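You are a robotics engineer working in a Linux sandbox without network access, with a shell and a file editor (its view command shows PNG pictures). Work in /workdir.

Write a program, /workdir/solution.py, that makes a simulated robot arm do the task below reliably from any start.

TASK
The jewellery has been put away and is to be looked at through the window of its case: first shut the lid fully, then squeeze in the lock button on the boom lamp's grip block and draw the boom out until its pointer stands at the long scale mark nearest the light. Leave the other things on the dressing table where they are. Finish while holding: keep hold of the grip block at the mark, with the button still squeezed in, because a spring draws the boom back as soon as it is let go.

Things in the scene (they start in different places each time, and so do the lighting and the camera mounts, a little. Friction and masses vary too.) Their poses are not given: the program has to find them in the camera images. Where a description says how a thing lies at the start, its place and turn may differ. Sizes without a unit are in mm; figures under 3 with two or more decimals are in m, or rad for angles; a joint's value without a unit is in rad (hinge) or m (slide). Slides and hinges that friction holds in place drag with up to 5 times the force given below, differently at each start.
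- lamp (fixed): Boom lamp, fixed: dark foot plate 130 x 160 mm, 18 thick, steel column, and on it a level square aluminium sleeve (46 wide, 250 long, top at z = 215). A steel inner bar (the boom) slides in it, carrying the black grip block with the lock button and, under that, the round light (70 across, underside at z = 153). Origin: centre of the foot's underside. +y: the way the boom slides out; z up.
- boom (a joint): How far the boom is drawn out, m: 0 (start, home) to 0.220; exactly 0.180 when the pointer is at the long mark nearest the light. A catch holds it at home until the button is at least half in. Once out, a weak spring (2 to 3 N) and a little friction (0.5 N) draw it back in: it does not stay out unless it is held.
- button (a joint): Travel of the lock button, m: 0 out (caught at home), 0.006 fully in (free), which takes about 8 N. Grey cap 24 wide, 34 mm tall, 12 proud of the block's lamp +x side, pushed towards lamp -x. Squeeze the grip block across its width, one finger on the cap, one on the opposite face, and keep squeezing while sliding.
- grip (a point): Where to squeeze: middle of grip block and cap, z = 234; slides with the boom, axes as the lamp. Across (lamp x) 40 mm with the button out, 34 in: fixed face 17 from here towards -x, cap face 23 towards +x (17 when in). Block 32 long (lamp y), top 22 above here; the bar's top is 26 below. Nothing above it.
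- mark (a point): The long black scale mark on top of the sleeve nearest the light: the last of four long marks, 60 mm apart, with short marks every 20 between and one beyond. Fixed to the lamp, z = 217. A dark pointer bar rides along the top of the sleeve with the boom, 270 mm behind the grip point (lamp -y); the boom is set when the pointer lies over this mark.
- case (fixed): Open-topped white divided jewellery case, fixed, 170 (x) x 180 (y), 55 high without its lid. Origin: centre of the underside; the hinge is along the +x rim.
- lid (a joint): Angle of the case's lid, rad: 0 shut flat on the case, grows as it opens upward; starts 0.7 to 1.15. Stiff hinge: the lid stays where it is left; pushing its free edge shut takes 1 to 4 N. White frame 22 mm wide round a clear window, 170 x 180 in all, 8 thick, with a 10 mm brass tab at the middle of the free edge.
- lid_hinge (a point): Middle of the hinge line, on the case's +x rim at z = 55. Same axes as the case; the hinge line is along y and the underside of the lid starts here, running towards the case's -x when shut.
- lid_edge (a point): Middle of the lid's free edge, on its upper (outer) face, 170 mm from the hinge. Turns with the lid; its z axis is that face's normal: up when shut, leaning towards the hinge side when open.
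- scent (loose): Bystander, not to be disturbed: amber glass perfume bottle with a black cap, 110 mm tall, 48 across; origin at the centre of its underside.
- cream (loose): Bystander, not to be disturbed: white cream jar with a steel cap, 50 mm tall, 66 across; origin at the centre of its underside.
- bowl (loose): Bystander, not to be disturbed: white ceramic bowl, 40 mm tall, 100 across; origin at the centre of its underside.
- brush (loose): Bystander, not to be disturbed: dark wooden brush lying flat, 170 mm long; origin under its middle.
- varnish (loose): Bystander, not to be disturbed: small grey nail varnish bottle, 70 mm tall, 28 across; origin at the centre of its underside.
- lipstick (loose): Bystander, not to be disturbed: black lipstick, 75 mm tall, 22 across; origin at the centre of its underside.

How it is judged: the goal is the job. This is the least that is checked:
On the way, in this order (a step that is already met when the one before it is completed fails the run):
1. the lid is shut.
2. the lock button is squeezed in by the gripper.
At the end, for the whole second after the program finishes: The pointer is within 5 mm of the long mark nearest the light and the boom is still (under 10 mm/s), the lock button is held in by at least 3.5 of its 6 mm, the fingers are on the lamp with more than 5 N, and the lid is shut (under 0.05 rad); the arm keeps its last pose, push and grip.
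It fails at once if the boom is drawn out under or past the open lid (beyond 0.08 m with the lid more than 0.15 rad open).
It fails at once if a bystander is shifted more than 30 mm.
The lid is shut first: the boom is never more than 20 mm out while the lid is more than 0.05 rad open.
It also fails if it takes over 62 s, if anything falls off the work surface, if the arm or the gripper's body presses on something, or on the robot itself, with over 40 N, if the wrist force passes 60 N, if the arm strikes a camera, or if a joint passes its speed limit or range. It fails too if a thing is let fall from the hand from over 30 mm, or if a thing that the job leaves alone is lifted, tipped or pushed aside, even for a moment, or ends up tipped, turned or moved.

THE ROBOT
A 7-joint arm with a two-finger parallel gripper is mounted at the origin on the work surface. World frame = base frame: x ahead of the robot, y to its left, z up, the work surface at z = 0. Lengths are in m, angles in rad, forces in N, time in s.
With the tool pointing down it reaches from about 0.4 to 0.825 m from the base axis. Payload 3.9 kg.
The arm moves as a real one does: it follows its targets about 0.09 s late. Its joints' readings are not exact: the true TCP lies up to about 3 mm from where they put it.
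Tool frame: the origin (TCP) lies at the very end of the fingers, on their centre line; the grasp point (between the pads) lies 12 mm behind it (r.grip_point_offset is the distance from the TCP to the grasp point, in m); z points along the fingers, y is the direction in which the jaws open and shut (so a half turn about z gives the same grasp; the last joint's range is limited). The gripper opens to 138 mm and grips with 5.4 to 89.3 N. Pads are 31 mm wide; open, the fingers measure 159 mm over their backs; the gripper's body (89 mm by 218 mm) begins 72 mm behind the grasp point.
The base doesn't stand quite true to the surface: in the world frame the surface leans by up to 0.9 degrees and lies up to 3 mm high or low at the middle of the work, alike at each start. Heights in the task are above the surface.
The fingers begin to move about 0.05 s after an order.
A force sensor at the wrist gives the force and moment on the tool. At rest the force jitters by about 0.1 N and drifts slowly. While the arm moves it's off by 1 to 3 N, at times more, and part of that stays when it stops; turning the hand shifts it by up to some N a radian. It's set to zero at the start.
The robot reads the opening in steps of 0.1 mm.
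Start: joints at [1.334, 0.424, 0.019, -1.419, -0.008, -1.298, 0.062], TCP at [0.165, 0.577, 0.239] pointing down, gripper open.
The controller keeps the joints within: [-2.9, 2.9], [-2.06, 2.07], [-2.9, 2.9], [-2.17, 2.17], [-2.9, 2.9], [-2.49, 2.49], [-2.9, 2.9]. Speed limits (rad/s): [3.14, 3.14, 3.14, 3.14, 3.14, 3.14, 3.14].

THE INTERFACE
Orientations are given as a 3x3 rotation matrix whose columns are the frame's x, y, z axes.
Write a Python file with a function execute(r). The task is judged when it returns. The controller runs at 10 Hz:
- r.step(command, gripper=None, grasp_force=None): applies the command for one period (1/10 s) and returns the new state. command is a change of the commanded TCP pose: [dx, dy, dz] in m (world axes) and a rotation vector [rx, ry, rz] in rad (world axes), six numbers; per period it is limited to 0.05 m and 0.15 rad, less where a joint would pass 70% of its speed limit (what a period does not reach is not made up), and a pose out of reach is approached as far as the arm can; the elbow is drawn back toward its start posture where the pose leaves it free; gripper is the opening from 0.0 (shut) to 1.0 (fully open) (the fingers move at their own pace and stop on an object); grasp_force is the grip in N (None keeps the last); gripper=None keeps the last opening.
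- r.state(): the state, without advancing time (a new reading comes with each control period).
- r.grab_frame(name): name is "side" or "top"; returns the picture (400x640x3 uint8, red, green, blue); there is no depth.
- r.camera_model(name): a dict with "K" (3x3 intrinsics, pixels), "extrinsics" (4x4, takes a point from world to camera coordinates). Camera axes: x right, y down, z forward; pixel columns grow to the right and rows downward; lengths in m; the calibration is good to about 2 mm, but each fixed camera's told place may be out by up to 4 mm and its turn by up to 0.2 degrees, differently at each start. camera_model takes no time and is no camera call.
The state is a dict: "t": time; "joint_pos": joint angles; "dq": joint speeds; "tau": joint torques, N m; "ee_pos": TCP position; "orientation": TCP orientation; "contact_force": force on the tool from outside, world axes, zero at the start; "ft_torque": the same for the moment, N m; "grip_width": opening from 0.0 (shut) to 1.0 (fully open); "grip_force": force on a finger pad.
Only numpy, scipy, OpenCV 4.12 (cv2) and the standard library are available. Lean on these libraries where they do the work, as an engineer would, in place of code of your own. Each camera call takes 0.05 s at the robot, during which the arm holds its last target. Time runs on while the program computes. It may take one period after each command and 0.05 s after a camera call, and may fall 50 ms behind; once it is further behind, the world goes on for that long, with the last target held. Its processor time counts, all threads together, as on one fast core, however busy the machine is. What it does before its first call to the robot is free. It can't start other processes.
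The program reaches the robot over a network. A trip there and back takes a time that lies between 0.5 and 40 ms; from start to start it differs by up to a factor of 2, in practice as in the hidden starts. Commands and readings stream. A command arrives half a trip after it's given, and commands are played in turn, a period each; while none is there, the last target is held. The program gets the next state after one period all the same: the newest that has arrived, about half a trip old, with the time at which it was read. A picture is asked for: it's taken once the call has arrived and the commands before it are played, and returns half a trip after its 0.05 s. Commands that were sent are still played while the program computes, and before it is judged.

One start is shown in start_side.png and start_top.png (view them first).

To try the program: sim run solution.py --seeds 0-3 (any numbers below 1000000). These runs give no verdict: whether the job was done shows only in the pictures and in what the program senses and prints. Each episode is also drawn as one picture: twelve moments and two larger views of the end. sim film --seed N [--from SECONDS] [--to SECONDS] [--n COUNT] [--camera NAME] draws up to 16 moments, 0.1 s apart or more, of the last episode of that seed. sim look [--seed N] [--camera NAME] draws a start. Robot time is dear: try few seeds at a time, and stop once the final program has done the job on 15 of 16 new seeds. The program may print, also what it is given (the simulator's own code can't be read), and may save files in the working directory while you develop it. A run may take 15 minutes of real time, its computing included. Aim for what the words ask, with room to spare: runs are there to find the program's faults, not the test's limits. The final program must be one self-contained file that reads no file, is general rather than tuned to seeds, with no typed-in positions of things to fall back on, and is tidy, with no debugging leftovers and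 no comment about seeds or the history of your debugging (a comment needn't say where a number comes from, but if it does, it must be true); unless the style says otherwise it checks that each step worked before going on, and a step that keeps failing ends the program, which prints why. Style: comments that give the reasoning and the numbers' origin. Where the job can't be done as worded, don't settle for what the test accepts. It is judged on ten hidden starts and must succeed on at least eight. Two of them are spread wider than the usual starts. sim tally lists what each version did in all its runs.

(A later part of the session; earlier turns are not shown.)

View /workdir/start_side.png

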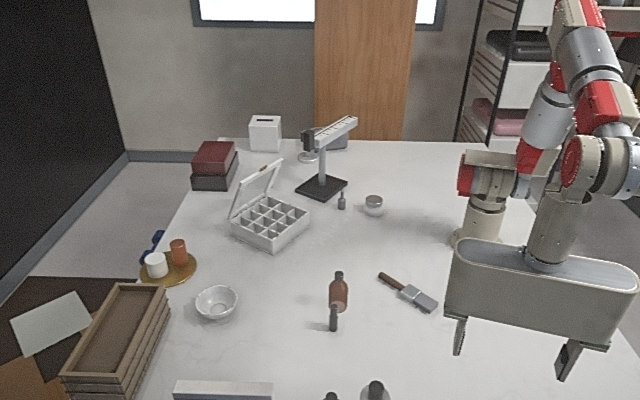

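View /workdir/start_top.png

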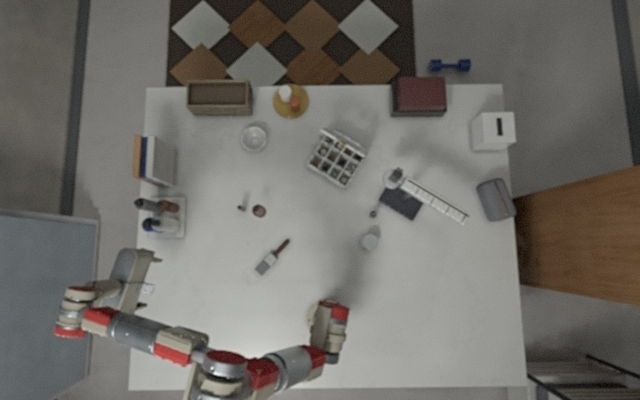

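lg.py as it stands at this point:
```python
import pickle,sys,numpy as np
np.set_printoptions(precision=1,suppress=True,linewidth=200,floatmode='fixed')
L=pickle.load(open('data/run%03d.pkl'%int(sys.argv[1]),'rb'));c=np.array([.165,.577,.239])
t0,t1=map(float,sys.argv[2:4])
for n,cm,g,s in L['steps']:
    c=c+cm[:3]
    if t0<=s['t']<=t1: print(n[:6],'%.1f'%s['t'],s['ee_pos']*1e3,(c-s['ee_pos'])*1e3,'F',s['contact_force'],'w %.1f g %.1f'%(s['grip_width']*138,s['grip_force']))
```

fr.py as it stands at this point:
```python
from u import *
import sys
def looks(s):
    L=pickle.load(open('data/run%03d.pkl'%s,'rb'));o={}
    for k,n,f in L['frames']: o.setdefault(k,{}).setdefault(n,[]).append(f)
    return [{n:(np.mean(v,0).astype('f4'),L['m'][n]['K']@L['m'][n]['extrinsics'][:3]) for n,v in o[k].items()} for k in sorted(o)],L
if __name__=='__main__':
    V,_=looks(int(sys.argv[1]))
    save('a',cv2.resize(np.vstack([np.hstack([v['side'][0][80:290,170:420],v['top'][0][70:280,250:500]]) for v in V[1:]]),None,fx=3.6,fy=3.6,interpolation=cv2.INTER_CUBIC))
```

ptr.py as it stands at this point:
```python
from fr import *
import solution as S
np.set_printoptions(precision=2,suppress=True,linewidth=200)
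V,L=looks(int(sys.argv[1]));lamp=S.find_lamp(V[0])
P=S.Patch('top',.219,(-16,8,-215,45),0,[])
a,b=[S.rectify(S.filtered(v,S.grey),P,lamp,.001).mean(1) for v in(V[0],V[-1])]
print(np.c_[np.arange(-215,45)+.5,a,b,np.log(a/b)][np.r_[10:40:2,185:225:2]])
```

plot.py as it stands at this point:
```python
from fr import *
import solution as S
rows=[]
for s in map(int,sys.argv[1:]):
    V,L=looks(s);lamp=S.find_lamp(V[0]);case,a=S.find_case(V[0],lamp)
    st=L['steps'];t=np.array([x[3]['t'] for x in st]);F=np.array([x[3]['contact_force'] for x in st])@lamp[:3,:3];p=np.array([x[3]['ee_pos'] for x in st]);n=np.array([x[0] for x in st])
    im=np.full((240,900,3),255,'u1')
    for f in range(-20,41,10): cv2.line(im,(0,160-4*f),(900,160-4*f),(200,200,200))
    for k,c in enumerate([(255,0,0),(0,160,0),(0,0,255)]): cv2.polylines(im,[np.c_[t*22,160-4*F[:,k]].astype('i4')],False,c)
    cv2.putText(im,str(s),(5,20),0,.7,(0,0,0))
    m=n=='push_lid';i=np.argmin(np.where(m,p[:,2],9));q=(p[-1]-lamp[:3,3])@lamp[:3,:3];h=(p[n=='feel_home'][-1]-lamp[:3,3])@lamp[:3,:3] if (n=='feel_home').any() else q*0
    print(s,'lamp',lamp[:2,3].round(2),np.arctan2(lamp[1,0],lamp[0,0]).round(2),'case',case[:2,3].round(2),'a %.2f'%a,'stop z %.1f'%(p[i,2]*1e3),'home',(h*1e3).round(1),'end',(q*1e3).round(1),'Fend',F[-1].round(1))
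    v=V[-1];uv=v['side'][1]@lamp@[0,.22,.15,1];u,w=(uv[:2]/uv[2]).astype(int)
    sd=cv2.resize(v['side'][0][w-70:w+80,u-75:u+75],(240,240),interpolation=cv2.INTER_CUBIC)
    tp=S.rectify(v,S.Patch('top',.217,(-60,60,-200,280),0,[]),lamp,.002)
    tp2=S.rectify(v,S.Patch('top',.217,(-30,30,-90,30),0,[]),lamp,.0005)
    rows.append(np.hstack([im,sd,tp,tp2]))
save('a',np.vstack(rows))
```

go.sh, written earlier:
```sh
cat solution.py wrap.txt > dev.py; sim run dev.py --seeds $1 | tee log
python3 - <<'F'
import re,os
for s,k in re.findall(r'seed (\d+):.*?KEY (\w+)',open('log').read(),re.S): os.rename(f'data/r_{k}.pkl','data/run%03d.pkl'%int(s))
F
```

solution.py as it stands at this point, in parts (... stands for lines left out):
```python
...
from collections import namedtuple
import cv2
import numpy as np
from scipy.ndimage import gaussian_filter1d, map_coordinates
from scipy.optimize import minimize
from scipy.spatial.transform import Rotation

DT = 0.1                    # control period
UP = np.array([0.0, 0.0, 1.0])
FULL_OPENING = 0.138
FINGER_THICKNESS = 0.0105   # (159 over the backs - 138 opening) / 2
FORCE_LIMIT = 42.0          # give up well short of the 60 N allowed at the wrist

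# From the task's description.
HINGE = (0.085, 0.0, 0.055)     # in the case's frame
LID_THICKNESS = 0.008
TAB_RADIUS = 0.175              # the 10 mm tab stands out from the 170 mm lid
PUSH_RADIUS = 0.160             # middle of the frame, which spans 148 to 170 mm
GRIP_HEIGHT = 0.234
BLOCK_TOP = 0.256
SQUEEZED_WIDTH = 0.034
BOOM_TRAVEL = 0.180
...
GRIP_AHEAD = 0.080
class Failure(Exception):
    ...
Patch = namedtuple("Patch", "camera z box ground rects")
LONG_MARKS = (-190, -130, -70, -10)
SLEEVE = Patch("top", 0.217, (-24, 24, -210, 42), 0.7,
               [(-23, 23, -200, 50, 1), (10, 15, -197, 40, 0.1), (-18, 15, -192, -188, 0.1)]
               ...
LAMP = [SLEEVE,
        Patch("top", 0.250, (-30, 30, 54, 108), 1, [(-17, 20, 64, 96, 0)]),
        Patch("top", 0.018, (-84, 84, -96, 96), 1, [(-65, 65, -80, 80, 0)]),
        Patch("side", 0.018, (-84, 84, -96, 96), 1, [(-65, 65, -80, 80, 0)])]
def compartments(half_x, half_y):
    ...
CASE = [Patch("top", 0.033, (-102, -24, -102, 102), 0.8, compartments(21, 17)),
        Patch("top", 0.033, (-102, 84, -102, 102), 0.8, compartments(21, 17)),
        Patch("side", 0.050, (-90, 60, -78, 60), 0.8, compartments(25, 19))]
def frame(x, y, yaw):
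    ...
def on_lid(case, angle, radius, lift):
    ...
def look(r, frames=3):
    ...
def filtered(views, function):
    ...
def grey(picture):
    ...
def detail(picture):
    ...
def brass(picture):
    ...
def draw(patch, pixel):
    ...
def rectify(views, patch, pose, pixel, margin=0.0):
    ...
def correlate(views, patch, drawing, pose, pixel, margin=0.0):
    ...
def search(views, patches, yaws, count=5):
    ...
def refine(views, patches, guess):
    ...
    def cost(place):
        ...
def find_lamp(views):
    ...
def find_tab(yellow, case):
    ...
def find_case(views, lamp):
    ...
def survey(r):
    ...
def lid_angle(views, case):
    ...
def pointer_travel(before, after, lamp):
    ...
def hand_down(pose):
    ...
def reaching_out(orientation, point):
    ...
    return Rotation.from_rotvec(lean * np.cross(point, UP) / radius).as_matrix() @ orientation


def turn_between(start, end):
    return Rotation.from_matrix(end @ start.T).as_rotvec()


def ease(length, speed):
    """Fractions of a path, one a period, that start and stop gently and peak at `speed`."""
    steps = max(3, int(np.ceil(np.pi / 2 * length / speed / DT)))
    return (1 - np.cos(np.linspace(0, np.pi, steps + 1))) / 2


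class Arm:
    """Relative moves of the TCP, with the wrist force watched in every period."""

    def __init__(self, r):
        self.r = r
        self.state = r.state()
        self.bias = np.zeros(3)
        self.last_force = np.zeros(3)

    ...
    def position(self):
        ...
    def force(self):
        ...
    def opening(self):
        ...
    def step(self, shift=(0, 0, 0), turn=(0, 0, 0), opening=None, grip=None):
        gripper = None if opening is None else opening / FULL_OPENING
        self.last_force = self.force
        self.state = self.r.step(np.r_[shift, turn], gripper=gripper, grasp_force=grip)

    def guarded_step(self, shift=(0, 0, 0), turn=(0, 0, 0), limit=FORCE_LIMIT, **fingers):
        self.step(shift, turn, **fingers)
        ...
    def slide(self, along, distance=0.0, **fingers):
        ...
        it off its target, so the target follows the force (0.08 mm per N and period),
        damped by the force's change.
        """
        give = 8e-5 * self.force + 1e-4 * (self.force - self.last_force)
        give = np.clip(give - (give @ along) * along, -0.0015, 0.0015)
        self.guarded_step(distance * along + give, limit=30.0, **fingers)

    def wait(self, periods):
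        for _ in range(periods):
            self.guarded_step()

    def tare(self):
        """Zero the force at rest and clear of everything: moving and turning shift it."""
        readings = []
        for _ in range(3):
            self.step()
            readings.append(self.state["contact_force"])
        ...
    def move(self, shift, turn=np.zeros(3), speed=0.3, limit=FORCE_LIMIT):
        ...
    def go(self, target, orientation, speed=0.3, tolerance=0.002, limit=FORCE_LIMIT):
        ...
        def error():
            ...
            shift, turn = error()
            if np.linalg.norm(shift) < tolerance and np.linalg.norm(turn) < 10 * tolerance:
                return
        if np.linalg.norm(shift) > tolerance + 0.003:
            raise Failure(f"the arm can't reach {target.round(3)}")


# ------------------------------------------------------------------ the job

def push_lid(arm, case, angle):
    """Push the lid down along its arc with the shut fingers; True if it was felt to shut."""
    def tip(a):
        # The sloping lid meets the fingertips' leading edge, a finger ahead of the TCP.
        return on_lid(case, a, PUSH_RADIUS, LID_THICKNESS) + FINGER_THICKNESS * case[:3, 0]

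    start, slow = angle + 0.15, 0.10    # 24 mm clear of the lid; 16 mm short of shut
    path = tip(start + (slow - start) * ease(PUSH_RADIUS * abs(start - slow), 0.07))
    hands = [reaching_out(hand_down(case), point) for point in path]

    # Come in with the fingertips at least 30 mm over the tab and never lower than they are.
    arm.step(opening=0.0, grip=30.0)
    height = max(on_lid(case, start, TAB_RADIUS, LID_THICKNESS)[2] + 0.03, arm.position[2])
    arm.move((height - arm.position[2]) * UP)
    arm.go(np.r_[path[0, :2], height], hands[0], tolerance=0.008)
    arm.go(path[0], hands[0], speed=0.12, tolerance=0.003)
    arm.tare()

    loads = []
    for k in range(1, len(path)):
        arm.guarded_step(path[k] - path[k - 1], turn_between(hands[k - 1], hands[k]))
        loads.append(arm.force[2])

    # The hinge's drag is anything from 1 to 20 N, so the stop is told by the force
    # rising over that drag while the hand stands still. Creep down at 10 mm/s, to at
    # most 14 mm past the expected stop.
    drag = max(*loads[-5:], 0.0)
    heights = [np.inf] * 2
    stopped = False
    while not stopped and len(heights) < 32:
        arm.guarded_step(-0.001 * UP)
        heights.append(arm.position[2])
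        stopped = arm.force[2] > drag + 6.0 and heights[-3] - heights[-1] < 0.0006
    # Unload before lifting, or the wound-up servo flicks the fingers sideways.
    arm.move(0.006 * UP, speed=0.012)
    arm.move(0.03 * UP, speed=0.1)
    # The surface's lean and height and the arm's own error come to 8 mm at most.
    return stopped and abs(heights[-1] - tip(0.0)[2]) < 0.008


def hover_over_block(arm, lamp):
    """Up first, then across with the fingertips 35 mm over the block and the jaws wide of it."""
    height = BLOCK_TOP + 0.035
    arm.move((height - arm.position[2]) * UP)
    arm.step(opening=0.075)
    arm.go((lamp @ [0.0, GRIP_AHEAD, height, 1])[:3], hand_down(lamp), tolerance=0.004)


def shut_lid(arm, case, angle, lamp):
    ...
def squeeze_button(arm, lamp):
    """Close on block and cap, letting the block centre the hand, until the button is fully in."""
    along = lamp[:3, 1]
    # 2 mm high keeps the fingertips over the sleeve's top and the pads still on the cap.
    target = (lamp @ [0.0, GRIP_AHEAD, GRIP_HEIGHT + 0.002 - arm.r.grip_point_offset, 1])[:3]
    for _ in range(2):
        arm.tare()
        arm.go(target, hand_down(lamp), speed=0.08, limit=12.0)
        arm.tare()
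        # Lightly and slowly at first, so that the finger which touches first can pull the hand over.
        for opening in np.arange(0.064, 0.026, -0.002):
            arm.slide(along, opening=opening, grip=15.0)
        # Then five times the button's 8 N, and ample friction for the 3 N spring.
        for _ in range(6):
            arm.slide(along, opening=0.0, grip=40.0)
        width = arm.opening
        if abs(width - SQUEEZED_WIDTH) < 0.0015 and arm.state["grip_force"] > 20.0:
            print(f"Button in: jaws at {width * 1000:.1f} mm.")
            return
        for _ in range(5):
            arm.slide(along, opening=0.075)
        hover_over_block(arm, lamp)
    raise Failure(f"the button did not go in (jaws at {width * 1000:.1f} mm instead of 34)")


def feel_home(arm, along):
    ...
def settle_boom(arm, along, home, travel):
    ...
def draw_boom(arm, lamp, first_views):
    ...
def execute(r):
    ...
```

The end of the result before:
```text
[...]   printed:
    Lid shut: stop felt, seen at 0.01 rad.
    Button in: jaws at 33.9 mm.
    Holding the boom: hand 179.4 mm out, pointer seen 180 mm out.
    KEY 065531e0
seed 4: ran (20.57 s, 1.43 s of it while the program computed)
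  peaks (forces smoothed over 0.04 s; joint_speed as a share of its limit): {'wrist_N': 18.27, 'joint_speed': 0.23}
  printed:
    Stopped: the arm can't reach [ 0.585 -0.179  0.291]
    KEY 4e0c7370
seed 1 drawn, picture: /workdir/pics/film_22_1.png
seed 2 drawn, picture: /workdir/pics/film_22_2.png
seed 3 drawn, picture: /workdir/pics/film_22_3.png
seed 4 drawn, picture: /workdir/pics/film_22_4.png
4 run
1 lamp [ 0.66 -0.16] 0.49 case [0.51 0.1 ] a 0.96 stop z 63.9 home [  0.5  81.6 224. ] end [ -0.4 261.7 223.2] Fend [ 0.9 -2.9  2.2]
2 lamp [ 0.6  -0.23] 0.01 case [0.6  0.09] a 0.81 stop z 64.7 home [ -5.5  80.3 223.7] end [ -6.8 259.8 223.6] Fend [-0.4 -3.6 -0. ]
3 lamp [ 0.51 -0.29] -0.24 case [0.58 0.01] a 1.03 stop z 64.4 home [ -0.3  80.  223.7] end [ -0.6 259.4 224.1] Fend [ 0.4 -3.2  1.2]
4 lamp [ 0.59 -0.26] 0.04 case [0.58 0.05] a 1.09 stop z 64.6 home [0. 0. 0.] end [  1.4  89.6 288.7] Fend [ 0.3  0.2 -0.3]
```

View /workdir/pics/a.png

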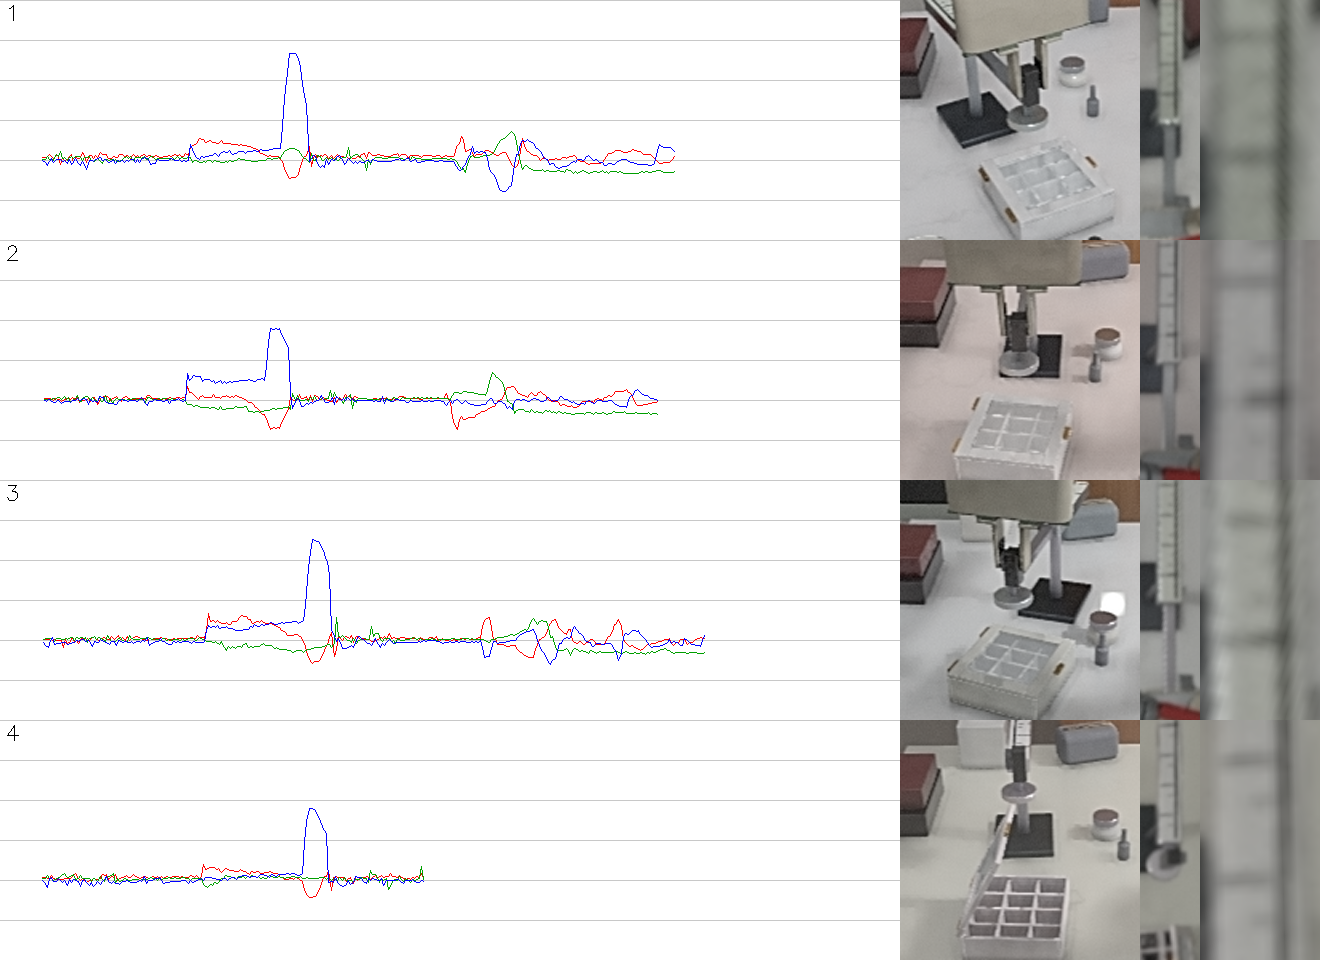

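```bash
cd /workdir; python3 lg.py 4 13.3 21; python3 - <<'E'
from fr import *
np.set_printoptions(precision=2,suppress=True,linewidth=200)
V,L=looks(4)
for n,c,g,s in L['steps'][-40::2]: print(s['t'],s['joint_pos'],c[3:]*100)
E
python3 lg.py 1 12 14.3; python3 ptr.py 1
```

```text
push_l 13.3 [520.3  49.2  69.0] [ 0.7  0.0 -0.5] F [0.2 0.8 1.6] w 0.4 g 0.7
push_l 13.4 [520.2  49.2  68.0] [ 0.8  0.0 -0.6] F [0.5 0.7 1.5] w 0.4 g 0.7
push_l 13.6 [520.1  49.2  67.0] [ 0.9  0.0 -0.5] F [0.4 0.6 1.2] w 0.4 g 0.7
push_l 13.7 [520.1  49.2  65.9] [ 0.9  0.0 -0.5] F [-0.1  0.8  1.3] w 0.4 g 0.7
push_l 13.8 [520.0  49.2  64.8] [ 1.0  0.0 -0.4] F [-0.4  0.4  1.6] w 0.4 g 1.2
push_l 13.8 [520.1  49.2  64.7] [ 0.9  0.0 -1.3] F [-2.4  0.3  9.3] w 0.4 g 4.7
push_l 13.9 [520.1  49.2  64.6] [ 0.9  0.0 -2.2] F [-3.7  0.5 14.7] w 0.4 g 7.4
push_l 14.1 [520.0  49.2  64.6] [ 0.9  0.0 -1.9] F [-4.4  0.2 18.0] w 0.4 g 9.1
push_l 14.2 [520.1  49.3  64.6] [ 0.9 -0.0 -1.3] F [-4.4  0.2 17.8] w 0.4 g 8.9
push_l 14.2 [520.0  49.3  64.6] [ 1.0  0.0 -0.3] F [-4.2  0.3 17.5] w 0.4 g 8.9
push_l 14.3 [520.1  49.3  64.6] [0.9 0.0 0.9] F [-4.1  0.3 17.4] w 0.4 g 8.8
push_l 14.4 [520.0  49.3  64.6] [1.0 0.0 2.0] F [-3.4  0.2 16.5] w 0.4 g 8.3
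push_l 14.6 [520.0  49.2  64.6] [1.0 0.0 2.9] F [-1.6  0.6 14.6] w 0.4 g 7.4
push_l 14.7 [520.0  49.2  64.6] [1.0 0.0 3.6] F [-0.2  0.6 13.3] w 0.4 g 6.7
push_l 14.8 [520.0  49.2  64.6] [1.0 0.0 3.8] F [ 0.8  0.6 12.4] w 0.4 g 6.2
push_l 14.8 [520.0  49.2  64.6] [1.0 0.0 6.7] F [ 0.9  0.2 11.6] w 0.4 g 5.9
push_l 14.9 [519.5  49.2  65.0] [ 1.5  0.0 13.8] F [ 2.5  0.6 -0.6] w 0.4 g 0.0
push_l 15.1 [513.7  48.2  71.0] [ 7.3  1.0 17.1] F [-2.5 -0.1 -0.4] w 0.4 g 0.0
push_l 15.2 [518.4  48.6  82.4] [ 2.6  0.7 13.1] F [ 0.6  0.4 -0.7] w 0.4 g 0.0
push_l 15.2 [521.4  49.2  92.1] [-0.4  0.1  6.3] F [0.9 0.3 0.9] w 0.4 g 0.0
hover_ 15.3 [520.8  49.2  96.7] [0.2 0.0 5.8] F [ 0.7 -0.3 -0.6] w 0.4 g 0.0
hover_ 15.4 [520.4  49.1 101.7] [ 0.6  0.1 12.5] F [ 0.6  0.7 -1.2] w 0.4 g 0.0
hover_ 15.6 [520.4  48.9 113.4] [ 0.6  0.3 19.4] F [ 0.5 -0.1 -1.7] w 0.4 g 0.0
hover_ 15.7 [520.8  48.6 131.7] [ 0.2  0.6 24.9] F [ 0.6  0.6 -1.4] w 0.4 g 0.0
hover_ 15.8 [520.9  48.4 155.2] [ 0.1  0.9 28.5] F [-0.3 -0.1 -1.2] w 0.4 g 0.0
hover_ 15.8 [521.1  48.2 182.1] [-0.1  1.1 29.9] F [ 0.3 -0.2 -0.2] w 0.4 g 0.0
hover_ 15.9 [521.1  47.9 210.3] [-0.1  1.4 28.8] F [ 0.6 -0.1 -1.2] w 0.4 g 0.0
hover_ 16.1 [521.0  47.2 237.5] [-0.0  2.1 25.4] F [-0.8 -0.4 -0.6] w 0.4 g 0.0
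hover_ 16.1 [521.1  47.2 261.4] [-0.1  2.0 20.1] F [0.3 0.2 0.8] w 0.4 g 0.0
hover_ 16.2 [521.0  47.3 280.1] [-0.0  2.0 13.1] F [-0.2  0.0  0.7] w 0.4 g 0.0
hover_ 16.4 [521.0  47.3 292.1] [0.0 2.0 5.2] F [0.3 0.1 0.7] w 0.4 g 0.0
hover_ 16.4 [520.9  48.1 296.5] [0.1 1.2 0.8] F [0.7 0.6 0.4] w 2.4 g 0.0
hover_ 16.6 [520.7  48.5 296.9] [ 1.3 -2.6  0.4] F [ 0.5  0.3 -0.6] w 23.6 g 0.0
hover_ 16.6 [521.4  47.9 297.7] [  3.3 -11.7  -0.8] F [ 0.8  0.4 -0.9] w 50.0 g 0.0
hover_ 16.8 [524.2  39.1 299.6] [  4.8 -18.4  -3.0] F [ 0.6 -0.7  0.4] w 71.0 g 0.0
hover_ 16.9 [528.1  24.7 299.0] [  6.7 -24.4  -2.9] F [-0.0  2.3 -0.1] w 74.6 g 0.0
hover_ 16.9 [534.1   3.6 298.8] [  7.6 -27.5  -3.2] F [0.5 1.4 0.3] w 75.0 g 0.0
hover_ 17.1 [540.8 -20.3 298.1] [  8.3 -30.1  -3.3] F [1.2 1.4 0.2] w 75.0 g 0.0
hover_ 17.1 [548.4 -46.7 297.5] [  8.4 -31.0  -3.3] F [ 0.2  0.7 -0.2] w 75.0 g 0.0
hover_ 17.2 [556.1 -74.0 296.8] [  8.2 -30.3  -3.2] F [ 0.9 -0.5 -0.0] w 75.0 g 0.0
hover_ 17.4 [ 563.7 -100.6  296.1] [  7.4 -27.8  -3.1] F [1.0 0.4 0.4] w 75.0 g 0.0
hover_ 17.4 [ 571.0 -126.4  295.5] [  5.9 -22.5  -3.0] F [ 0.6 -0.2 -1.3] w 75.0 g 0.0
hover_ 17.6 [ 575.6 -151.1  295.1] [  5.6 -13.4  -3.0] F [ 0.9  0.5 -0.2] w 75.0 g 0.0
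hover_ 17.6 [ 577.8 -172.2  294.8] [ 6.2 -1.9 -2.9] F [ 0.8 -2.3 -0.1] w 75.0 g 0.0
hover_ 17.8 [ 581.3 -179.8  293.8] [ 3.6  2.4 -2.0] F [ 1.6 -1.7 -0.0] w 75.0 g 0.0
hover_ 17.9 [ 584.8 -177.2  292.3] [ 0.1 -0.2 -0.5] F [ 0.9 -0.4 -0.2] w 75.0 g 0.0
hover_ 17.9 [ 585.9 -174.4  292.0] [-0.9 -3.0 -0.2] F [ 0.8  0.1 -0.1] w 75.0 g 0.0
hover_ 18.1 [ 586.7 -172.1  291.8] [-1.8 -5.3 -0.0] F [ 0.6 -0.1  0.2] w 75.0 g 0.0
hover_ 18.1 [ 586.8 -172.3  291.7] [-2.4 -6.7 -0.1] F [ 1.1  0.8 -0.2] w 75.0 g 0.0
hover_ 18.2 [ 585.7 -176.7  291.9] [-2.2 -5.6 -0.7] F [ 0.6  0.0 -0.6] w 75.0 g 0.0
hover_ 18.4 [ 584.5 -180.9  291.9] [-1.4 -3.0 -0.9] F [ 0.5 -0.4 -0.8] w 75.0 g 0.0
hover_ 18.4 [ 584.1 -184.7  291.8] [-1.1  0.8 -0.9] F [ 0.2  0.4 -0.1] w 75.0 g 0.0
hover_ 18.6 [ 583.7 -187.5  291.8] [-0.7  3.6 -0.8] F [ 0.4 -0.0 -0.2] w 75.0 g 0.0
hover_ 18.6 [ 583.4 -189.7  291.7] [-0.3  5.7 -0.8] F [ 0.2 -0.6 -0.2] w 75.0 g 0.0
hover_ 18.8 [ 583.4 -187.5  290.6] [0.0 6.3 0.2] F [0.6 0.1 0.0] w 75.0 g 0.0
hover_ 18.9 [ 583.3 -184.3  289.2] [0.8 8.7 1.2] F [ 0.5 -0.2 -0.3] w 75.0 g 0.0
hover_ 18.9 [ 584.2 -178.4  287.5] [0.3 5.5 2.8] F [ 0.8  0.2 -0.5] w 75.0 g 0.0
hover_ 19.1 [ 585.4 -172.0  286.9] [-0.9 -0.8  3.3] F [ 0.5  0.3 -0.7] w 75.0 g 0.0
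hover_ 19.1 [ 586.8 -166.7  287.9] [-2.3 -6.1  2.3] F [ 1.6  3.5 -0.2] w 75.0 g 0.0
hover_ 19.2 [ 585.9 -169.0  288.7] [-1.4 -3.9  1.5] F [ 0.3  0.2 -0.3] w 75.0 g 0.0
15.35 [ 0.19  0.43 -0.05 -1.81  0.03 -0.9  -1.39] [0. 0. 0.]
15.55 [ 0.19  0.41 -0.05 -1.8   0.03 -0.94 -1.39] [0. 0. 0.]
15.75 [ 0.19  0.36 -0.05 -1.75  0.02 -1.04 -1.39] [0. 0. 0.]
15.95 [ 0.19  0.31 -0.05 -1.67  0.02 -1.16 -1.38] [0. 0. 0.]
16.15 [ 0.19  0.27 -0.05 -1.58  0.01 -1.28 -1.38] [0. 0. 0.]
16.35 [ 0.19  0.26 -0.04 -1.53  0.01 -1.36 -1.38] [0. 0. 0.]
16.55 [ 0.18  0.25 -0.04 -1.52  0.01 -1.37 -1.38] [-0.    0.    0.12]
16.75 [ 0.16  0.26 -0.04 -1.51  0.01 -1.37 -1.41] [-0.    0.02  0.59]
16.95 [ 0.1   0.28 -0.04 -1.48  0.01 -1.38 -1.49] [-0.    0.03  0.91]
17.15 [ 0.02  0.31 -0.06 -1.44  0.02 -1.39 -1.61] [-0.    0.03  1.03]
17.35 [-0.08  0.36 -0.06 -1.38  0.02 -1.4  -1.72] [-0.    0.03  0.91]
17.55 [-0.16  0.4  -0.06 -1.32  0.02 -1.42 -1.81] [-0.    0.02  0.59]
17.75 [-0.21  0.43 -0.06 -1.28  0.02 -1.43 -1.86] [-0.    0.    0.12]
17.95 [-0.21  0.44 -0.04 -1.27  0.02 -1.44 -1.87] [0 0 0]
18.15 [-0.21  0.44 -0.04 -1.27  0.02 -1.44 -1.86] [-0.06 -0.01 -0.29]
18.35 [-0.22  0.44 -0.04 -1.27  0.01 -1.44 -1.86] [-0.06 -0.01 -0.29]
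18.55 [-0.24  0.44 -0.03 -1.27  0.01 -1.43 -1.86] [0 0 0]
18.75 [-0.24  0.44 -0.03 -1.27  0.01 -1.43 -1.86] [0.09 0.03 0.44]
18.95 [-0.23  0.44 -0.02 -1.28  0.01 -1.43 -1.85] [0.09 0.03 0.44]
19.15 [-0.22  0.43 -0.01 -1.28  0.01 -1.43 -1.85] [0 0 0]
push_l 12.1 [456.7  69.2  71.7] [ 0.5  0.6 -0.5] F [1.1 0.5 2.5] w 0.4 g 1.3
push_l 12.2 [456.6  69.2  70.7] [ 0.6  0.6 -0.5] F [0.7 0.7 2.3] w 0.4 g 1.3
push_l 12.2 [456.6  69.1  69.7] [ 0.7  0.6 -0.5] F [0.7 0.9 2.6] w 0.4 g 1.3
push_l 12.3 [456.5  69.1  68.8] [ 0.7  0.7 -0.6] F [0.8 0.5 2.5] w 0.4 g 1.3
push_l 12.4 [456.5  69.1  67.8] [ 0.8  0.7 -0.6] F [0.6 0.6 2.9] w 0.4 g 1.3
push_l 12.6 [456.4  69.1  66.9] [ 0.8  0.7 -0.6] F [0.7 0.8 2.9] w 0.4 g 1.3
push_l 12.7 [456.4  69.0  65.9] [ 0.9  0.7 -0.6] F [0.5 1.0 2.9] w 0.4 g 1.3
push_l 12.8 [456.3  69.0  64.9] [ 0.9  0.8 -0.6] F [-0.0  0.5  2.8] w 0.4 g 1.3
push_l 12.8 [456.3  69.0  64.2] [ 0.9  0.8 -1.0] F [-1.0  1.1  8.4] w 0.4 g 4.5
push_l 12.9 [456.3  69.0  64.1] [ 0.9  0.8 -1.8] F [-2.9  1.0 15.4] w 0.4 g 7.6
push_l 13.1 [456.3  69.0  64.0] [ 0.9  0.8 -2.7] F [-4.3  0.6 21.9] w 0.4 g 11.0
push_l 13.2 [456.3  69.0  63.9] [ 0.9  0.8 -2.4] F [-5.4  0.3 26.7] w 0.4 g 13.4
push_l 13.2 [456.3  69.0  63.9] [ 0.9  0.8 -1.8] F [-5.3  0.4 26.6] w 0.4 g 13.3
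push_l 13.3 [456.3  69.0  63.9] [ 0.9  0.8 -0.8] F [-5.2  0.5 26.7] w 0.4 g 13.4
push_l 13.4 [456.3  69.0  63.9] [0.9 0.8 0.3] F [-5.2  0.2 26.6] w 0.4 g 13.4
push_l 13.6 [456.3  69.0  63.9] [1.0 0.8 1.5] F [-4.3  0.5 25.5] w 0.4 g 12.8
push_l 13.7 [456.3  69.0  63.9] [1.0 0.8 2.4] F [-2.3  0.7 23.2] w 0.4 g 11.7
push_l 13.8 [456.3  69.0  64.0] [1.0 0.8 3.0] F [-0.5  0.7 18.8] w 0.4 g 9.5
push_l 13.8 [456.2  69.0  64.0] [1.0 0.8 3.2] F [ 0.7  0.8 16.1] w 0.4 g 8.2
push_l 13.9 [456.3  69.0  64.1] [1.0 0.8 6.0] F [ 1.0  0.8 13.6] w 0.4 g 7.0
push_l 14.1 [456.0  69.0  64.5] [ 1.3  0.8 13.1] F [ 3.4  1.0 -0.4] w 0.4 g 0.0
push_l 14.2 [449.4  67.5  69.8] [ 7.8  2.3 17.1] F [-2.3  0.6  0.3] w 0.4 g 0.0
push_l 14.2 [453.9  67.6  80.8] [ 3.3  2.2 13.6] F [0.5 0.2 1.1] w 0.4 g 0.0
[[-204.5   102.95  103.21   -0.  ]
 [-202.5   123.2   123.86   -0.01]
 [-200.5   137.74  139.37   -0.01]
 [-198.5   143.61  147.8    -0.03]
 [-196.5   142.85  149.39   -0.04]
 [-194.5   137.22  145.42   -0.06]
 [-192.5   131.2   139.66   -0.06]
 [-190.5   129.42  136.25   -0.05]
 [-188.5   132.8   137.45   -0.03]
 [-186.5   139.75  142.13   -0.02]
 [-184.5   146.6   146.55    0.  ]
 [-182.5   151.25  149.6     0.01]
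 [-180.5   153.83  151.63    0.01]
 [-178.5   154.54  151.71    0.02]
 [-176.5   153.95  151.09    0.02]
 [ -29.5   155.68  135.63    0.14]
 [ -27.5   157.32  136.79    0.14]
 [ -25.5   159.15  137.98    0.14]
 [ -23.5   160.45  138.74    0.15]
 [ -21.5   160.83  138.75    0.15]
 [ -19.5   159.81  136.39    0.16]
 [ -17.5   156.33  131.05    0.18]
 [ -15.5   149.91  123.45    0.19]
 [ -13.5   142.64  116.38    0.2 ]
 [ -11.5   138.33  112.61    0.21]
 [  -9.5   139.32  113.56    0.2 ]
 [  -7.5   145.2   119.48    0.19]
 [  -5.5   151.75  127.13    0.18]
 [  -3.5   156.16  132.69    0.16]
 [  -1.5   157.4   135.55    0.15]
 [   0.5   156.56  136.79    0.14]
 [   2.5   154.26  136.22    0.12]
 [   4.5   151.34  135.07    0.11]
 [   6.5   147.73  133.8     0.1 ]
 [   8.5   144.54  132.5     0.09]]
```

```bash
cd /workdir; python3 - <<'E'
s=open('solution.py').read()
def rep(a,b):
    global s
    assert a in s,a
    s=s.replace(a,b)
a=s.index("def ease(");b=s.index("class Arm")
s=s[:a]+'''def ease(length, speed):
    """Fractions of a path, one a period: minimum jerk, whose peak is 1.875 times its mean speed."""
    u = np.linspace(0, 1, max(3, int(np.ceil(1.875 * length / speed / DT))) + 1)
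    return u ** 3 * (10 - 15 * u + 6 * u ** 2)


'''+s[b:]
rep('''    """Relative moves of the TCP, with the wrist force watched in every period."""
''','''    """Moves of the TCP, with the wrist force watched in every period.

    Moves are planned from the commanded pose, not the measured one: the arm lags and
    swings a few mm about its target, and chasing that only feeds the swing.
    """
''')
rep('''        self.bias = np.zeros(3)
''','''        self.commanded = np.array(START_TCP)
        start = self.state["orientation"]
        self.commanded_orientation = hand_down(frame(0, 0, np.arctan2(start[1, 1], start[0, 1])))
        self.bias = np.zeros(3)
''')
rep('''grasp_force=grip)
''','''grasp_force=grip)
        self.commanded = self.commanded + shift
        self.commanded_orientation = Rotation.from_rotvec(turn).as_matrix() @ self.commanded_orientation
''')
rep("# From the task's description.\n","# From the task's description.\nSTART_TCP = (0.165, 0.577, 0.239)\n")
a=s.index("    def go(");b=s.index("# ------------------------------------------------------------------ the job")
s=s[:a]+'''    def go(self, target, orientation, tolerance, speed=0.3, limit=FORCE_LIMIT):
        """Move in free space and wait until the hand has stayed within `tolerance` for 0.3 s."""
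        self.move(target - self.commanded, turn_between(self.commanded_orientation, orientation), speed, limit)
        for _ in range(2):
            errors = []
            for _ in range(15):
                self.guarded_step(limit=limit)
                errors.append(target - self.position)
                if len(errors) >= 3 and np.linalg.norm(errors[-3:], axis=1).max() < tolerance:
                    return
            # What outlasts a swing is a standing offset: make it up, once and for all.
            offset = np.mean(errors[-12:], axis=0)
            self.move(offset, speed=0.03, limit=limit)
            self.commanded = np.array(target)
        if np.linalg.norm(offset) > tolerance + 0.003:
            raise Failure(f"the arm can't reach {target.round(3)}")


'''+s[b:]
rep('''    def wait(self, periods):
        for _ in range(periods):
            self.guarded_step()

''','')
rep("LID_THICKNESS)[2] + 0.03, arm.position[2])","LID_THICKNESS)[2] + 0.03, arm.commanded[2])")
s=s.replace("(height - arm.position[2]) * UP","(height - arm.commanded[2]) * UP")
rep("hands[0], tolerance=0.008)","hands[0], tolerance=0.010)")
rep("hands[0], speed=0.12, tolerance=0.003)","hands[0], tolerance=0.005, speed=0.12)")
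rep("hand_down(lamp), tolerance=0.004)","hand_down(lamp), tolerance=0.006, speed=0.22)")
rep("arm.go(target, hand_down(lamp), speed=0.08","arm.go(target, hand_down(lamp), tolerance=0.0025, speed=0.08")
rep("abs(start - slow), 0.07)","abs(start - slow), 0.08)")
a=s.index("    # The hinge's drag");b=s.index("def hover_over")
s=s[:a]+'''    # The hinge's drag is anything from 1 to 20 N, so the stop is told by the force
    # rising over that drag while the hand stands still. Creep down at 7 mm/s, to at
    # most 12 mm past the expected stop.
    drag = max(*loads[-5:], 0.0)
    for _ in range(40):
        before = arm.position[2]
        arm.guarded_step(-0.0007 * UP)
        lowest = arm.position[2]
        stopped = arm.force[2] > drag + 6.0 and before - lowest < 0.0003
        if stopped:
            break
    # Unload slowly, or the wound-up servo flicks the fingers sideways.
    for _ in range(15):
        arm.guarded_step(0.001 * UP)
        if arm.force[2] < 1.0:
            break
    # The surface's lean and height and the arm's own error come to about 8 mm at most.
    return stopped and abs(lowest - tip(0.0)[2]) < 0.008


'''+s[b:]
open('solution.py','w').write(s)
E
bash go.sh 4-7; python3 plot.py 4 5 6 7
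```

View /workdir/pics/a.png

```text
seed 4: ran (36.05 s, 1.43 s of it while the program computed)
  peaks (forces smoothed over 0.04 s; joint_speed as a share of its limit): {'wrist_N': 11.1, 'joint_speed': 0.23}
  printed:
    Lid shut: stop felt, seen at -0.01 rad.
    Button in: jaws at 33.9 mm.
    Holding the boom: hand 179.5 mm out, pointer seen 180 mm out.
    KEY 4e0c7370
seed 5: ran (35.14 s, 1.45 s of it while the program computed)
  peaks (forces smoothed over 0.04 s; joint_speed as a share of its limit): {'wrist_N': 14.53, 'joint_speed': 0.24}
  printed:
    Lid shut: stop felt, seen at 0.02 rad.
    Button in: jaws at 33.9 mm.
    Holding the boom: hand 179.8 mm out, pointer seen 181 mm out.
    KEY 4aac1e20
seed 6: ran (36.43 s, 1.42 s of it while the program computed)
  peaks (forces smoothed over 0.04 s; joint_speed as a share of its limit): {'wrist_N': 13.47, 'joint_speed': 0.26}
  printed:
    Lid shut: stop felt, seen at -0.01 rad.
    Button in: jaws at 33.9 mm.
    Holding the boom: hand 179.7 mm out, pointer seen 181 mm out.
    KEY 6d235e30
seed 7: ran (35.6 s, 1.3 s of it while the program computed)
  peaks (forces smoothed over 0.04 s; joint_speed as a share of its limit): {'wrist_N': 11.09, 'joint_speed': 0.26}
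  printed:
    Lid shut: stop felt, seen at -0.01 rad.
    Button in: jaws at 33.9 mm.
    Holding the boom: hand 179.8 mm out, pointer seen 180 mm out.
    KEY a4cc9c50
seed 4 drawn, picture: /workdir/pics/film_26_4.png
seed 5 drawn, picture: /workdir/pics/film_26_5.png
seed 6 drawn, picture: /workdir/pics/film_26_6.png
seed 7 drawn, picture: /workdir/pics/film_26_7.png
4 run
4 lamp [ 0.59 -0.26] 0.04 case [0.58 0.05] a 1.09 stop z 64.7 home [  5.3  79.9 223. ] end [  4.2 259.4 223. ] Fend [ 0.4 -3.  -2.9]
5 lamp [ 0.57 -0.3 ] 0.0 case [ 0.56 -0.  ] a 0.72 stop z 64.4 home [  1.6  80.  222.6] end [ -1.  259.8 222.7] Fend [-0.1 -3.1 -2.9]
6 lamp [ 0.59 -0.37] 0.13 case [ 0.57 -0.06] a 1.00 stop z 64.5 home [  2.7  80.2 223.1] end [  3.  260.  222.9] Fend [-1.6 -3.2  2.8]
7 lamp [ 0.54 -0.31] 0.02 case [0.53 0.01] a 1.06 stop z 64.2 home [  2.5  80.1 223.4] end [  2.3 259.9 223.4] Fend [-0.2 -3.1 -3.2]
```

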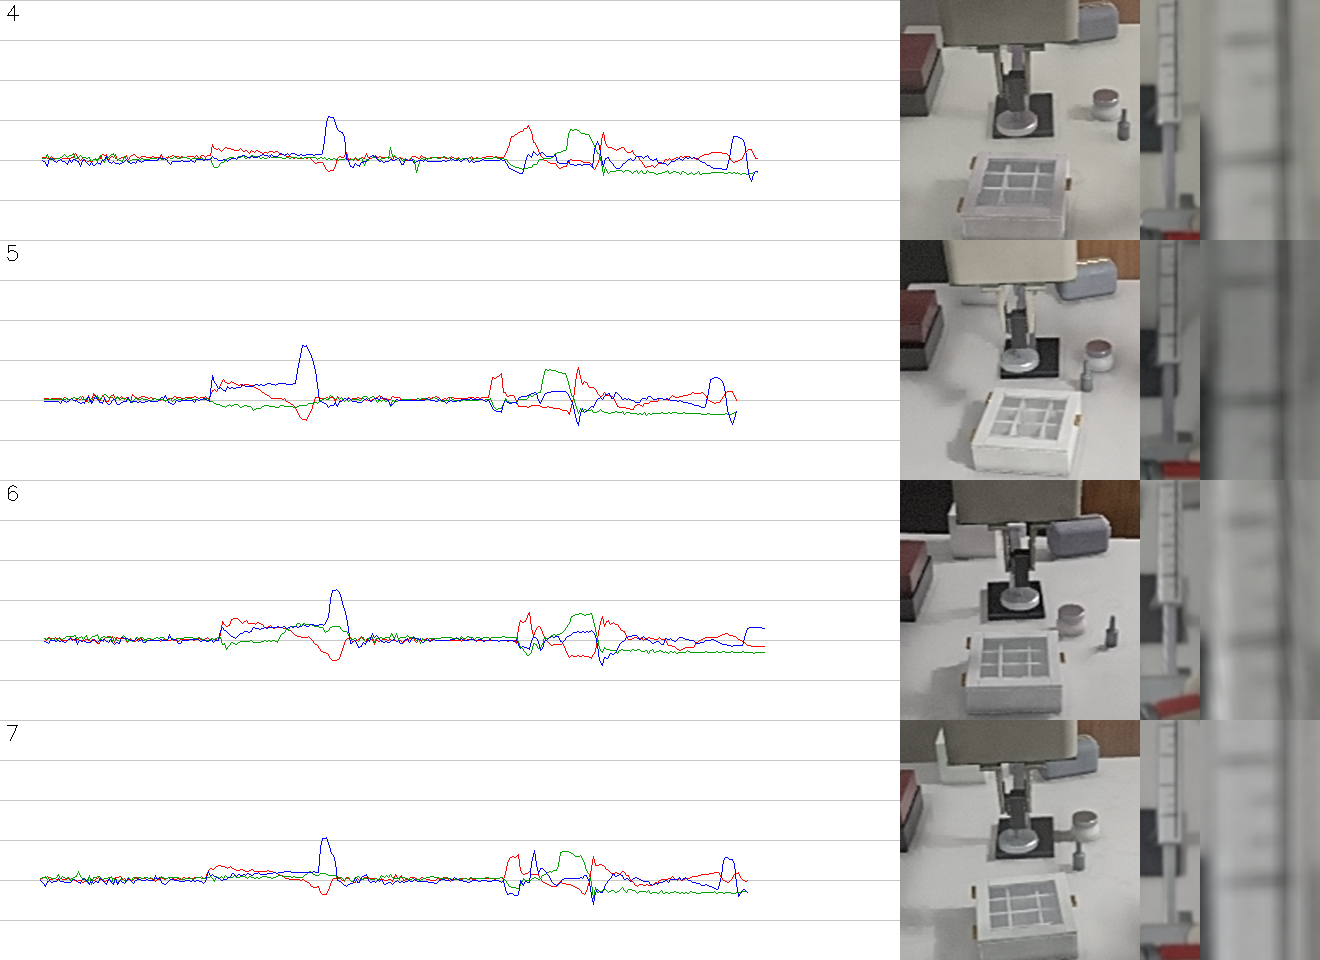

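```bash
cd /workdir; python3 - <<'E'
s=open('wrap.txt').read()
s=s.replace("    try: _ex(W())\n","    try:\n        _ex(W())\n        L['hold']=[r.step(np.zeros(6)) for _ in range(30)]\n")
open('wrap.txt','w').write(s)
E
sed 's/cat solution.py wrap.txt/sed "s,radius - 0.75,radius - 0.52," solution.py | cat - wrap.txt/' go.sh > go2.sh; bash go2.sh 8-11; python3 plot.py 8 9 10 11
cat > hold.py <<'E'
from fr import *
np.set_printoptions(precision=1,suppress=True,linewidth=250,floatmode='fixed')
for s in map(int,sys.argv[1:]):
    V,L=looks(s);st=[x[3] for x in L['steps'][-22:]]+L['hold'];p=np.array([x['ee_pos'] for x in st])*1e3
    c=np.array([.165,.577,.239])+np.cumsum([x[1][:3] for x in L['steps']],0)
    d=p[-1]-[x[3]['ee_pos']*1e3 for x in L['steps'] if x[0]=='feel_home'][-1];d/=np.linalg.norm(d)
    print(s,'before',(p[:22]-p[21])@d,'\n  cmd',(c[-22:]*1e3-p[21])@d,'\n  hold',(p[22:]-p[21])@d,'\n  v',np.array([x['dq'][0]*600 for x in L['hold']]),'\n  F',L['hold'][9]['contact_force'],L['hold'][-1]['contact_force'])
E
python3 hold.py 8 9 10 11
```

View /workdir/pics/a.png

```text
seed 8: ran (38.22 s, 1.43 s of it while the program computed)
  peaks (forces smoothed over 0.04 s; joint_speed as a share of its limit): {'wrist_N': 15.01, 'joint_speed': 0.23}
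  printed:
    Lid shut: stop felt, seen at 0.02 rad.
    Button in: jaws at 33.9 mm.
    Holding the boom: hand 179.6 mm out, pointer seen 180 mm out.
    KEY 026aef21
seed 9: ran (36.89 s, 1.41 s of it while the program computed)
  peaks (forces smoothed over 0.04 s; joint_speed as a share of its limit): {'wrist_N': 14.06, 'joint_speed': 0.32}
  printed:
    Lid shut: stop felt, seen at -0.03 rad.
    Button in: jaws at 33.9 mm.
    Holding the boom: hand 179.4 mm out, pointer seen 181 mm out.
    KEY 625ee930
seed 10: ran (38.65 s, 1.47 s of it while the program computed)
  peaks (forces smoothed over 0.04 s; joint_speed as a share of its limit): {'wrist_N': 13.7, 'joint_speed': 0.22}
  printed:
    Lid shut: stop felt, seen at 0.01 rad.
    Button in: jaws at 33.9 mm.
    Holding the boom: hand 179.6 mm out, pointer seen 178 mm out.
    KEY afea838e
seed 11: ran (41.16 s, 1.32 s of it while the program computed)
  peaks (forces smoothed over 0.04 s; joint_speed as a share of its limit): {'wrist_N': 24.89, 'joint_speed': 0.22}
  printed:
    Lid shut: stop felt, seen at 0.04 rad.
    Button in: jaws at 33.9 mm.
    Holding the boom: hand 179.7 mm out, pointer seen 181 mm out.
    KEY d342fed0
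seed 8 drawn, picture: /workdir/pics/film_30_8.png
seed 9 drawn, picture: /workdir/pics/film_30_9.png
seed 10 drawn, picture: /workdir/pics/film_30_10.png
seed 11 drawn, picture: /workdir/pics/film_30_11.png
4 run
8 lamp [ 0.58 -0.18] 0.02 case [0.59 0.12] a 0.75 stop z 65.2 home [  1.7  80.  222.9] end [  1.7 259.6 223. ] Fend [ 1.  -3.5 -3.4]
9 lamp [ 0.63 -0.29] 0.31 case [0.54 0.02] a 0.69 stop z 64.3 home [ -4.   80.2 223.9] end [ -5.3 259.6 223.4] Fend [-1.2 -3.  -1.1]
10 lamp [ 0.54 -0.33] -0.3 case [ 0.63 -0.05] a 0.90 stop z 66.2 home [  2.4  80.  222.3] end [  1.8 259.5 222.8] Fend [ 0.5 -3.4 -1.4]
11 lamp [ 0.55 -0.37] -0.18 case [ 0.6  -0.05] a 1.15 stop z 65.4 home [  4.8  80.  223. ] end [  4.7 259.7 223.2] Fend [-1.5 -3.3 -1.4]
8 before [-4.6 -4.6 -4.6 -4.6 -4.6 -4.1 -3.5 -2.9 -2.4 -2.0 -1.7 -1.4 -1.1 -0.9 -0.6 -0.5 -0.4 -0.3 -0.2 -0.2 -0.1  0.0] 
  cmd [-4.5 -4.5 -4.5 -4.5 -3.9 -3.3 -2.8 -2.3 -1.9 -1.6 -1.3 -1.1 -0.9 -0.7 -0.5 -0.4 -0.3 -0.2 -0.1 -0.0  0.0  0.1] 
  hold [ 0.1  0.0  0.0  0.1  0.1  0.1  0.1  0.1  0.1  0.1  0.1  0.1  0.0  0.1  0.1  0.1  0.1  0.1  0.1  0.1  0.0  0.1  0.0  0.0  0.0 -0.0 -0.0 -0.1 -0.0 -0.1] 
  v [0.3 2.5 1.6 1.3 1.4 1.2 1.1 1.4 1.8 1.4 1.0 0.9 0.7 0.7 0.9 0.7 1.1 1.3 0.4 0.8 0.8 1.0 0.8 0.8 0.3 0.6 0.7 0.6 0.6 0.6] 
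  F [ 0.8 -2.7  2.5] [ 1.0 -2.3  7.0]
9 before [-3.0 -2.4 -2.0 -1.6 -1.4 -1.2 -1.1 -1.1 -1.1 -1.0 -0.9 -0.7 -0.6 -0.5 -0.4 -0.3 -0.3 -0.2 -0.1 -0.1 -0.1  0.0] 
  cmd [-2.1 -1.6 -1.3 -1.2 -1.0 -1.0 -1.0 -1.0 -1.0 -1.0 -0.8 -0.6 -0.5 -0.3 -0.2 -0.1  0.0  0.1  0.2  0.3  0.4  0.5] 
  hold [0.2 0.4 0.5 0.5 0.5 0.6 0.5 0.4 0.2 0.1 0.1 0.1 0.0 0.1 0.1 0.1 0.1 0.1 0.1 0.1 0.1 0.1 0.1 0.1 0.0 0.1 0.1 0.1 0.1 0.1] 
  v [1.0 2.5 3.3 2.0 2.1 2.1 1.6 0.9 1.0 0.2 1.4 1.6 1.8 1.5 1.4 1.4 1.1 0.9 1.0 1.1 0.9 0.9 1.1 1.0 1.0 0.6 0.9 1.1 0.9 1.0] 
  F [-0.6 -2.9  5.0] [ 0.1 -2.5  6.6]
10 before [-4.2 -4.2 -4.2 -4.2 -4.2 -4.2 -4.2 -4.2 -4.2 -4.2 -3.6 -2.8 -2.2 -1.7 -1.2 -0.8 -0.5 -0.3 -0.2 -0.1 -0.0  0.0] 
  cmd [-4.5 -4.4 -4.4 -4.4 -4.4 -4.4 -4.4 -3.8 -3.3 -2.7 -2.2 -1.7 -1.3 -1.0 -0.7 -0.5 -0.4 -0.3 -0.2 -0.1 -0.0  0.0] 
  hold [0.1 0.1 0.1 0.1 0.1 0.1 0.1 0.1 0.1 0.1 0.1 0.1 0.1 0.1 0.1 0.1 0.1 0.1 0.1 0.1 0.1 0.1 0.1 0.1 0.1 0.1 0.1 0.0 0.1 0.1] 
  v [-0.0 -0.3  1.6  1.6  1.2  1.1  0.5  0.7  0.6  0.6  0.9  0.8  0.4  0.6  0.6  0.2  0.7  0.7  0.6  0.5  0.8  0.4  0.5  0.2  0.4  0.3  0.3  0.4  0.8  0.6] 
  F [ 2.3 -3.9 -5.4] [ 3.3 -3.9 -6.2]
11 before [-5.4 -5.4 -5.4 -5.4 -5.4 -5.1 -4.6 -3.8 -3.1 -2.5 -2.1 -1.7 -1.4 -1.2 -1.0 -0.8 -0.6 -0.5 -0.3 -0.3 -0.2  0.0] 
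  cmd [-5.3 -5.3 -5.3 -5.3 -4.7 -4.0 -3.3 -2.7 -2.2 -1.8 -1.5 -1.2 -1.0 -0.8 -0.6 -0.4 -0.3 -0.2 -0.1 -0.0  0.0  0.1] 
  hold [0.7 0.8 0.8 0.8 0.8 0.8 0.8 0.8 0.8 0.8 0.8 0.8 0.8 0.8 0.8 0.8 0.8 0.8 0.8 0.8 0.8 0.8 0.8 0.8 0.8 0.8 0.8 0.8 0.8 0.8] 
  v [ 0.4 -0.1  4.3  2.1  1.1  0.8  0.8  1.0  1.2  0.5  1.1  0.5  1.0  0.8  0.9  0.5  0.9  0.6  0.6  0.7  0.4  0.7  0.2  0.4  0.1  0.3  0.3  0.9  0.3  0.5] 
  F [  4.5  -3.5 -23.1] [  5.3  -3.4 -23.9]
```

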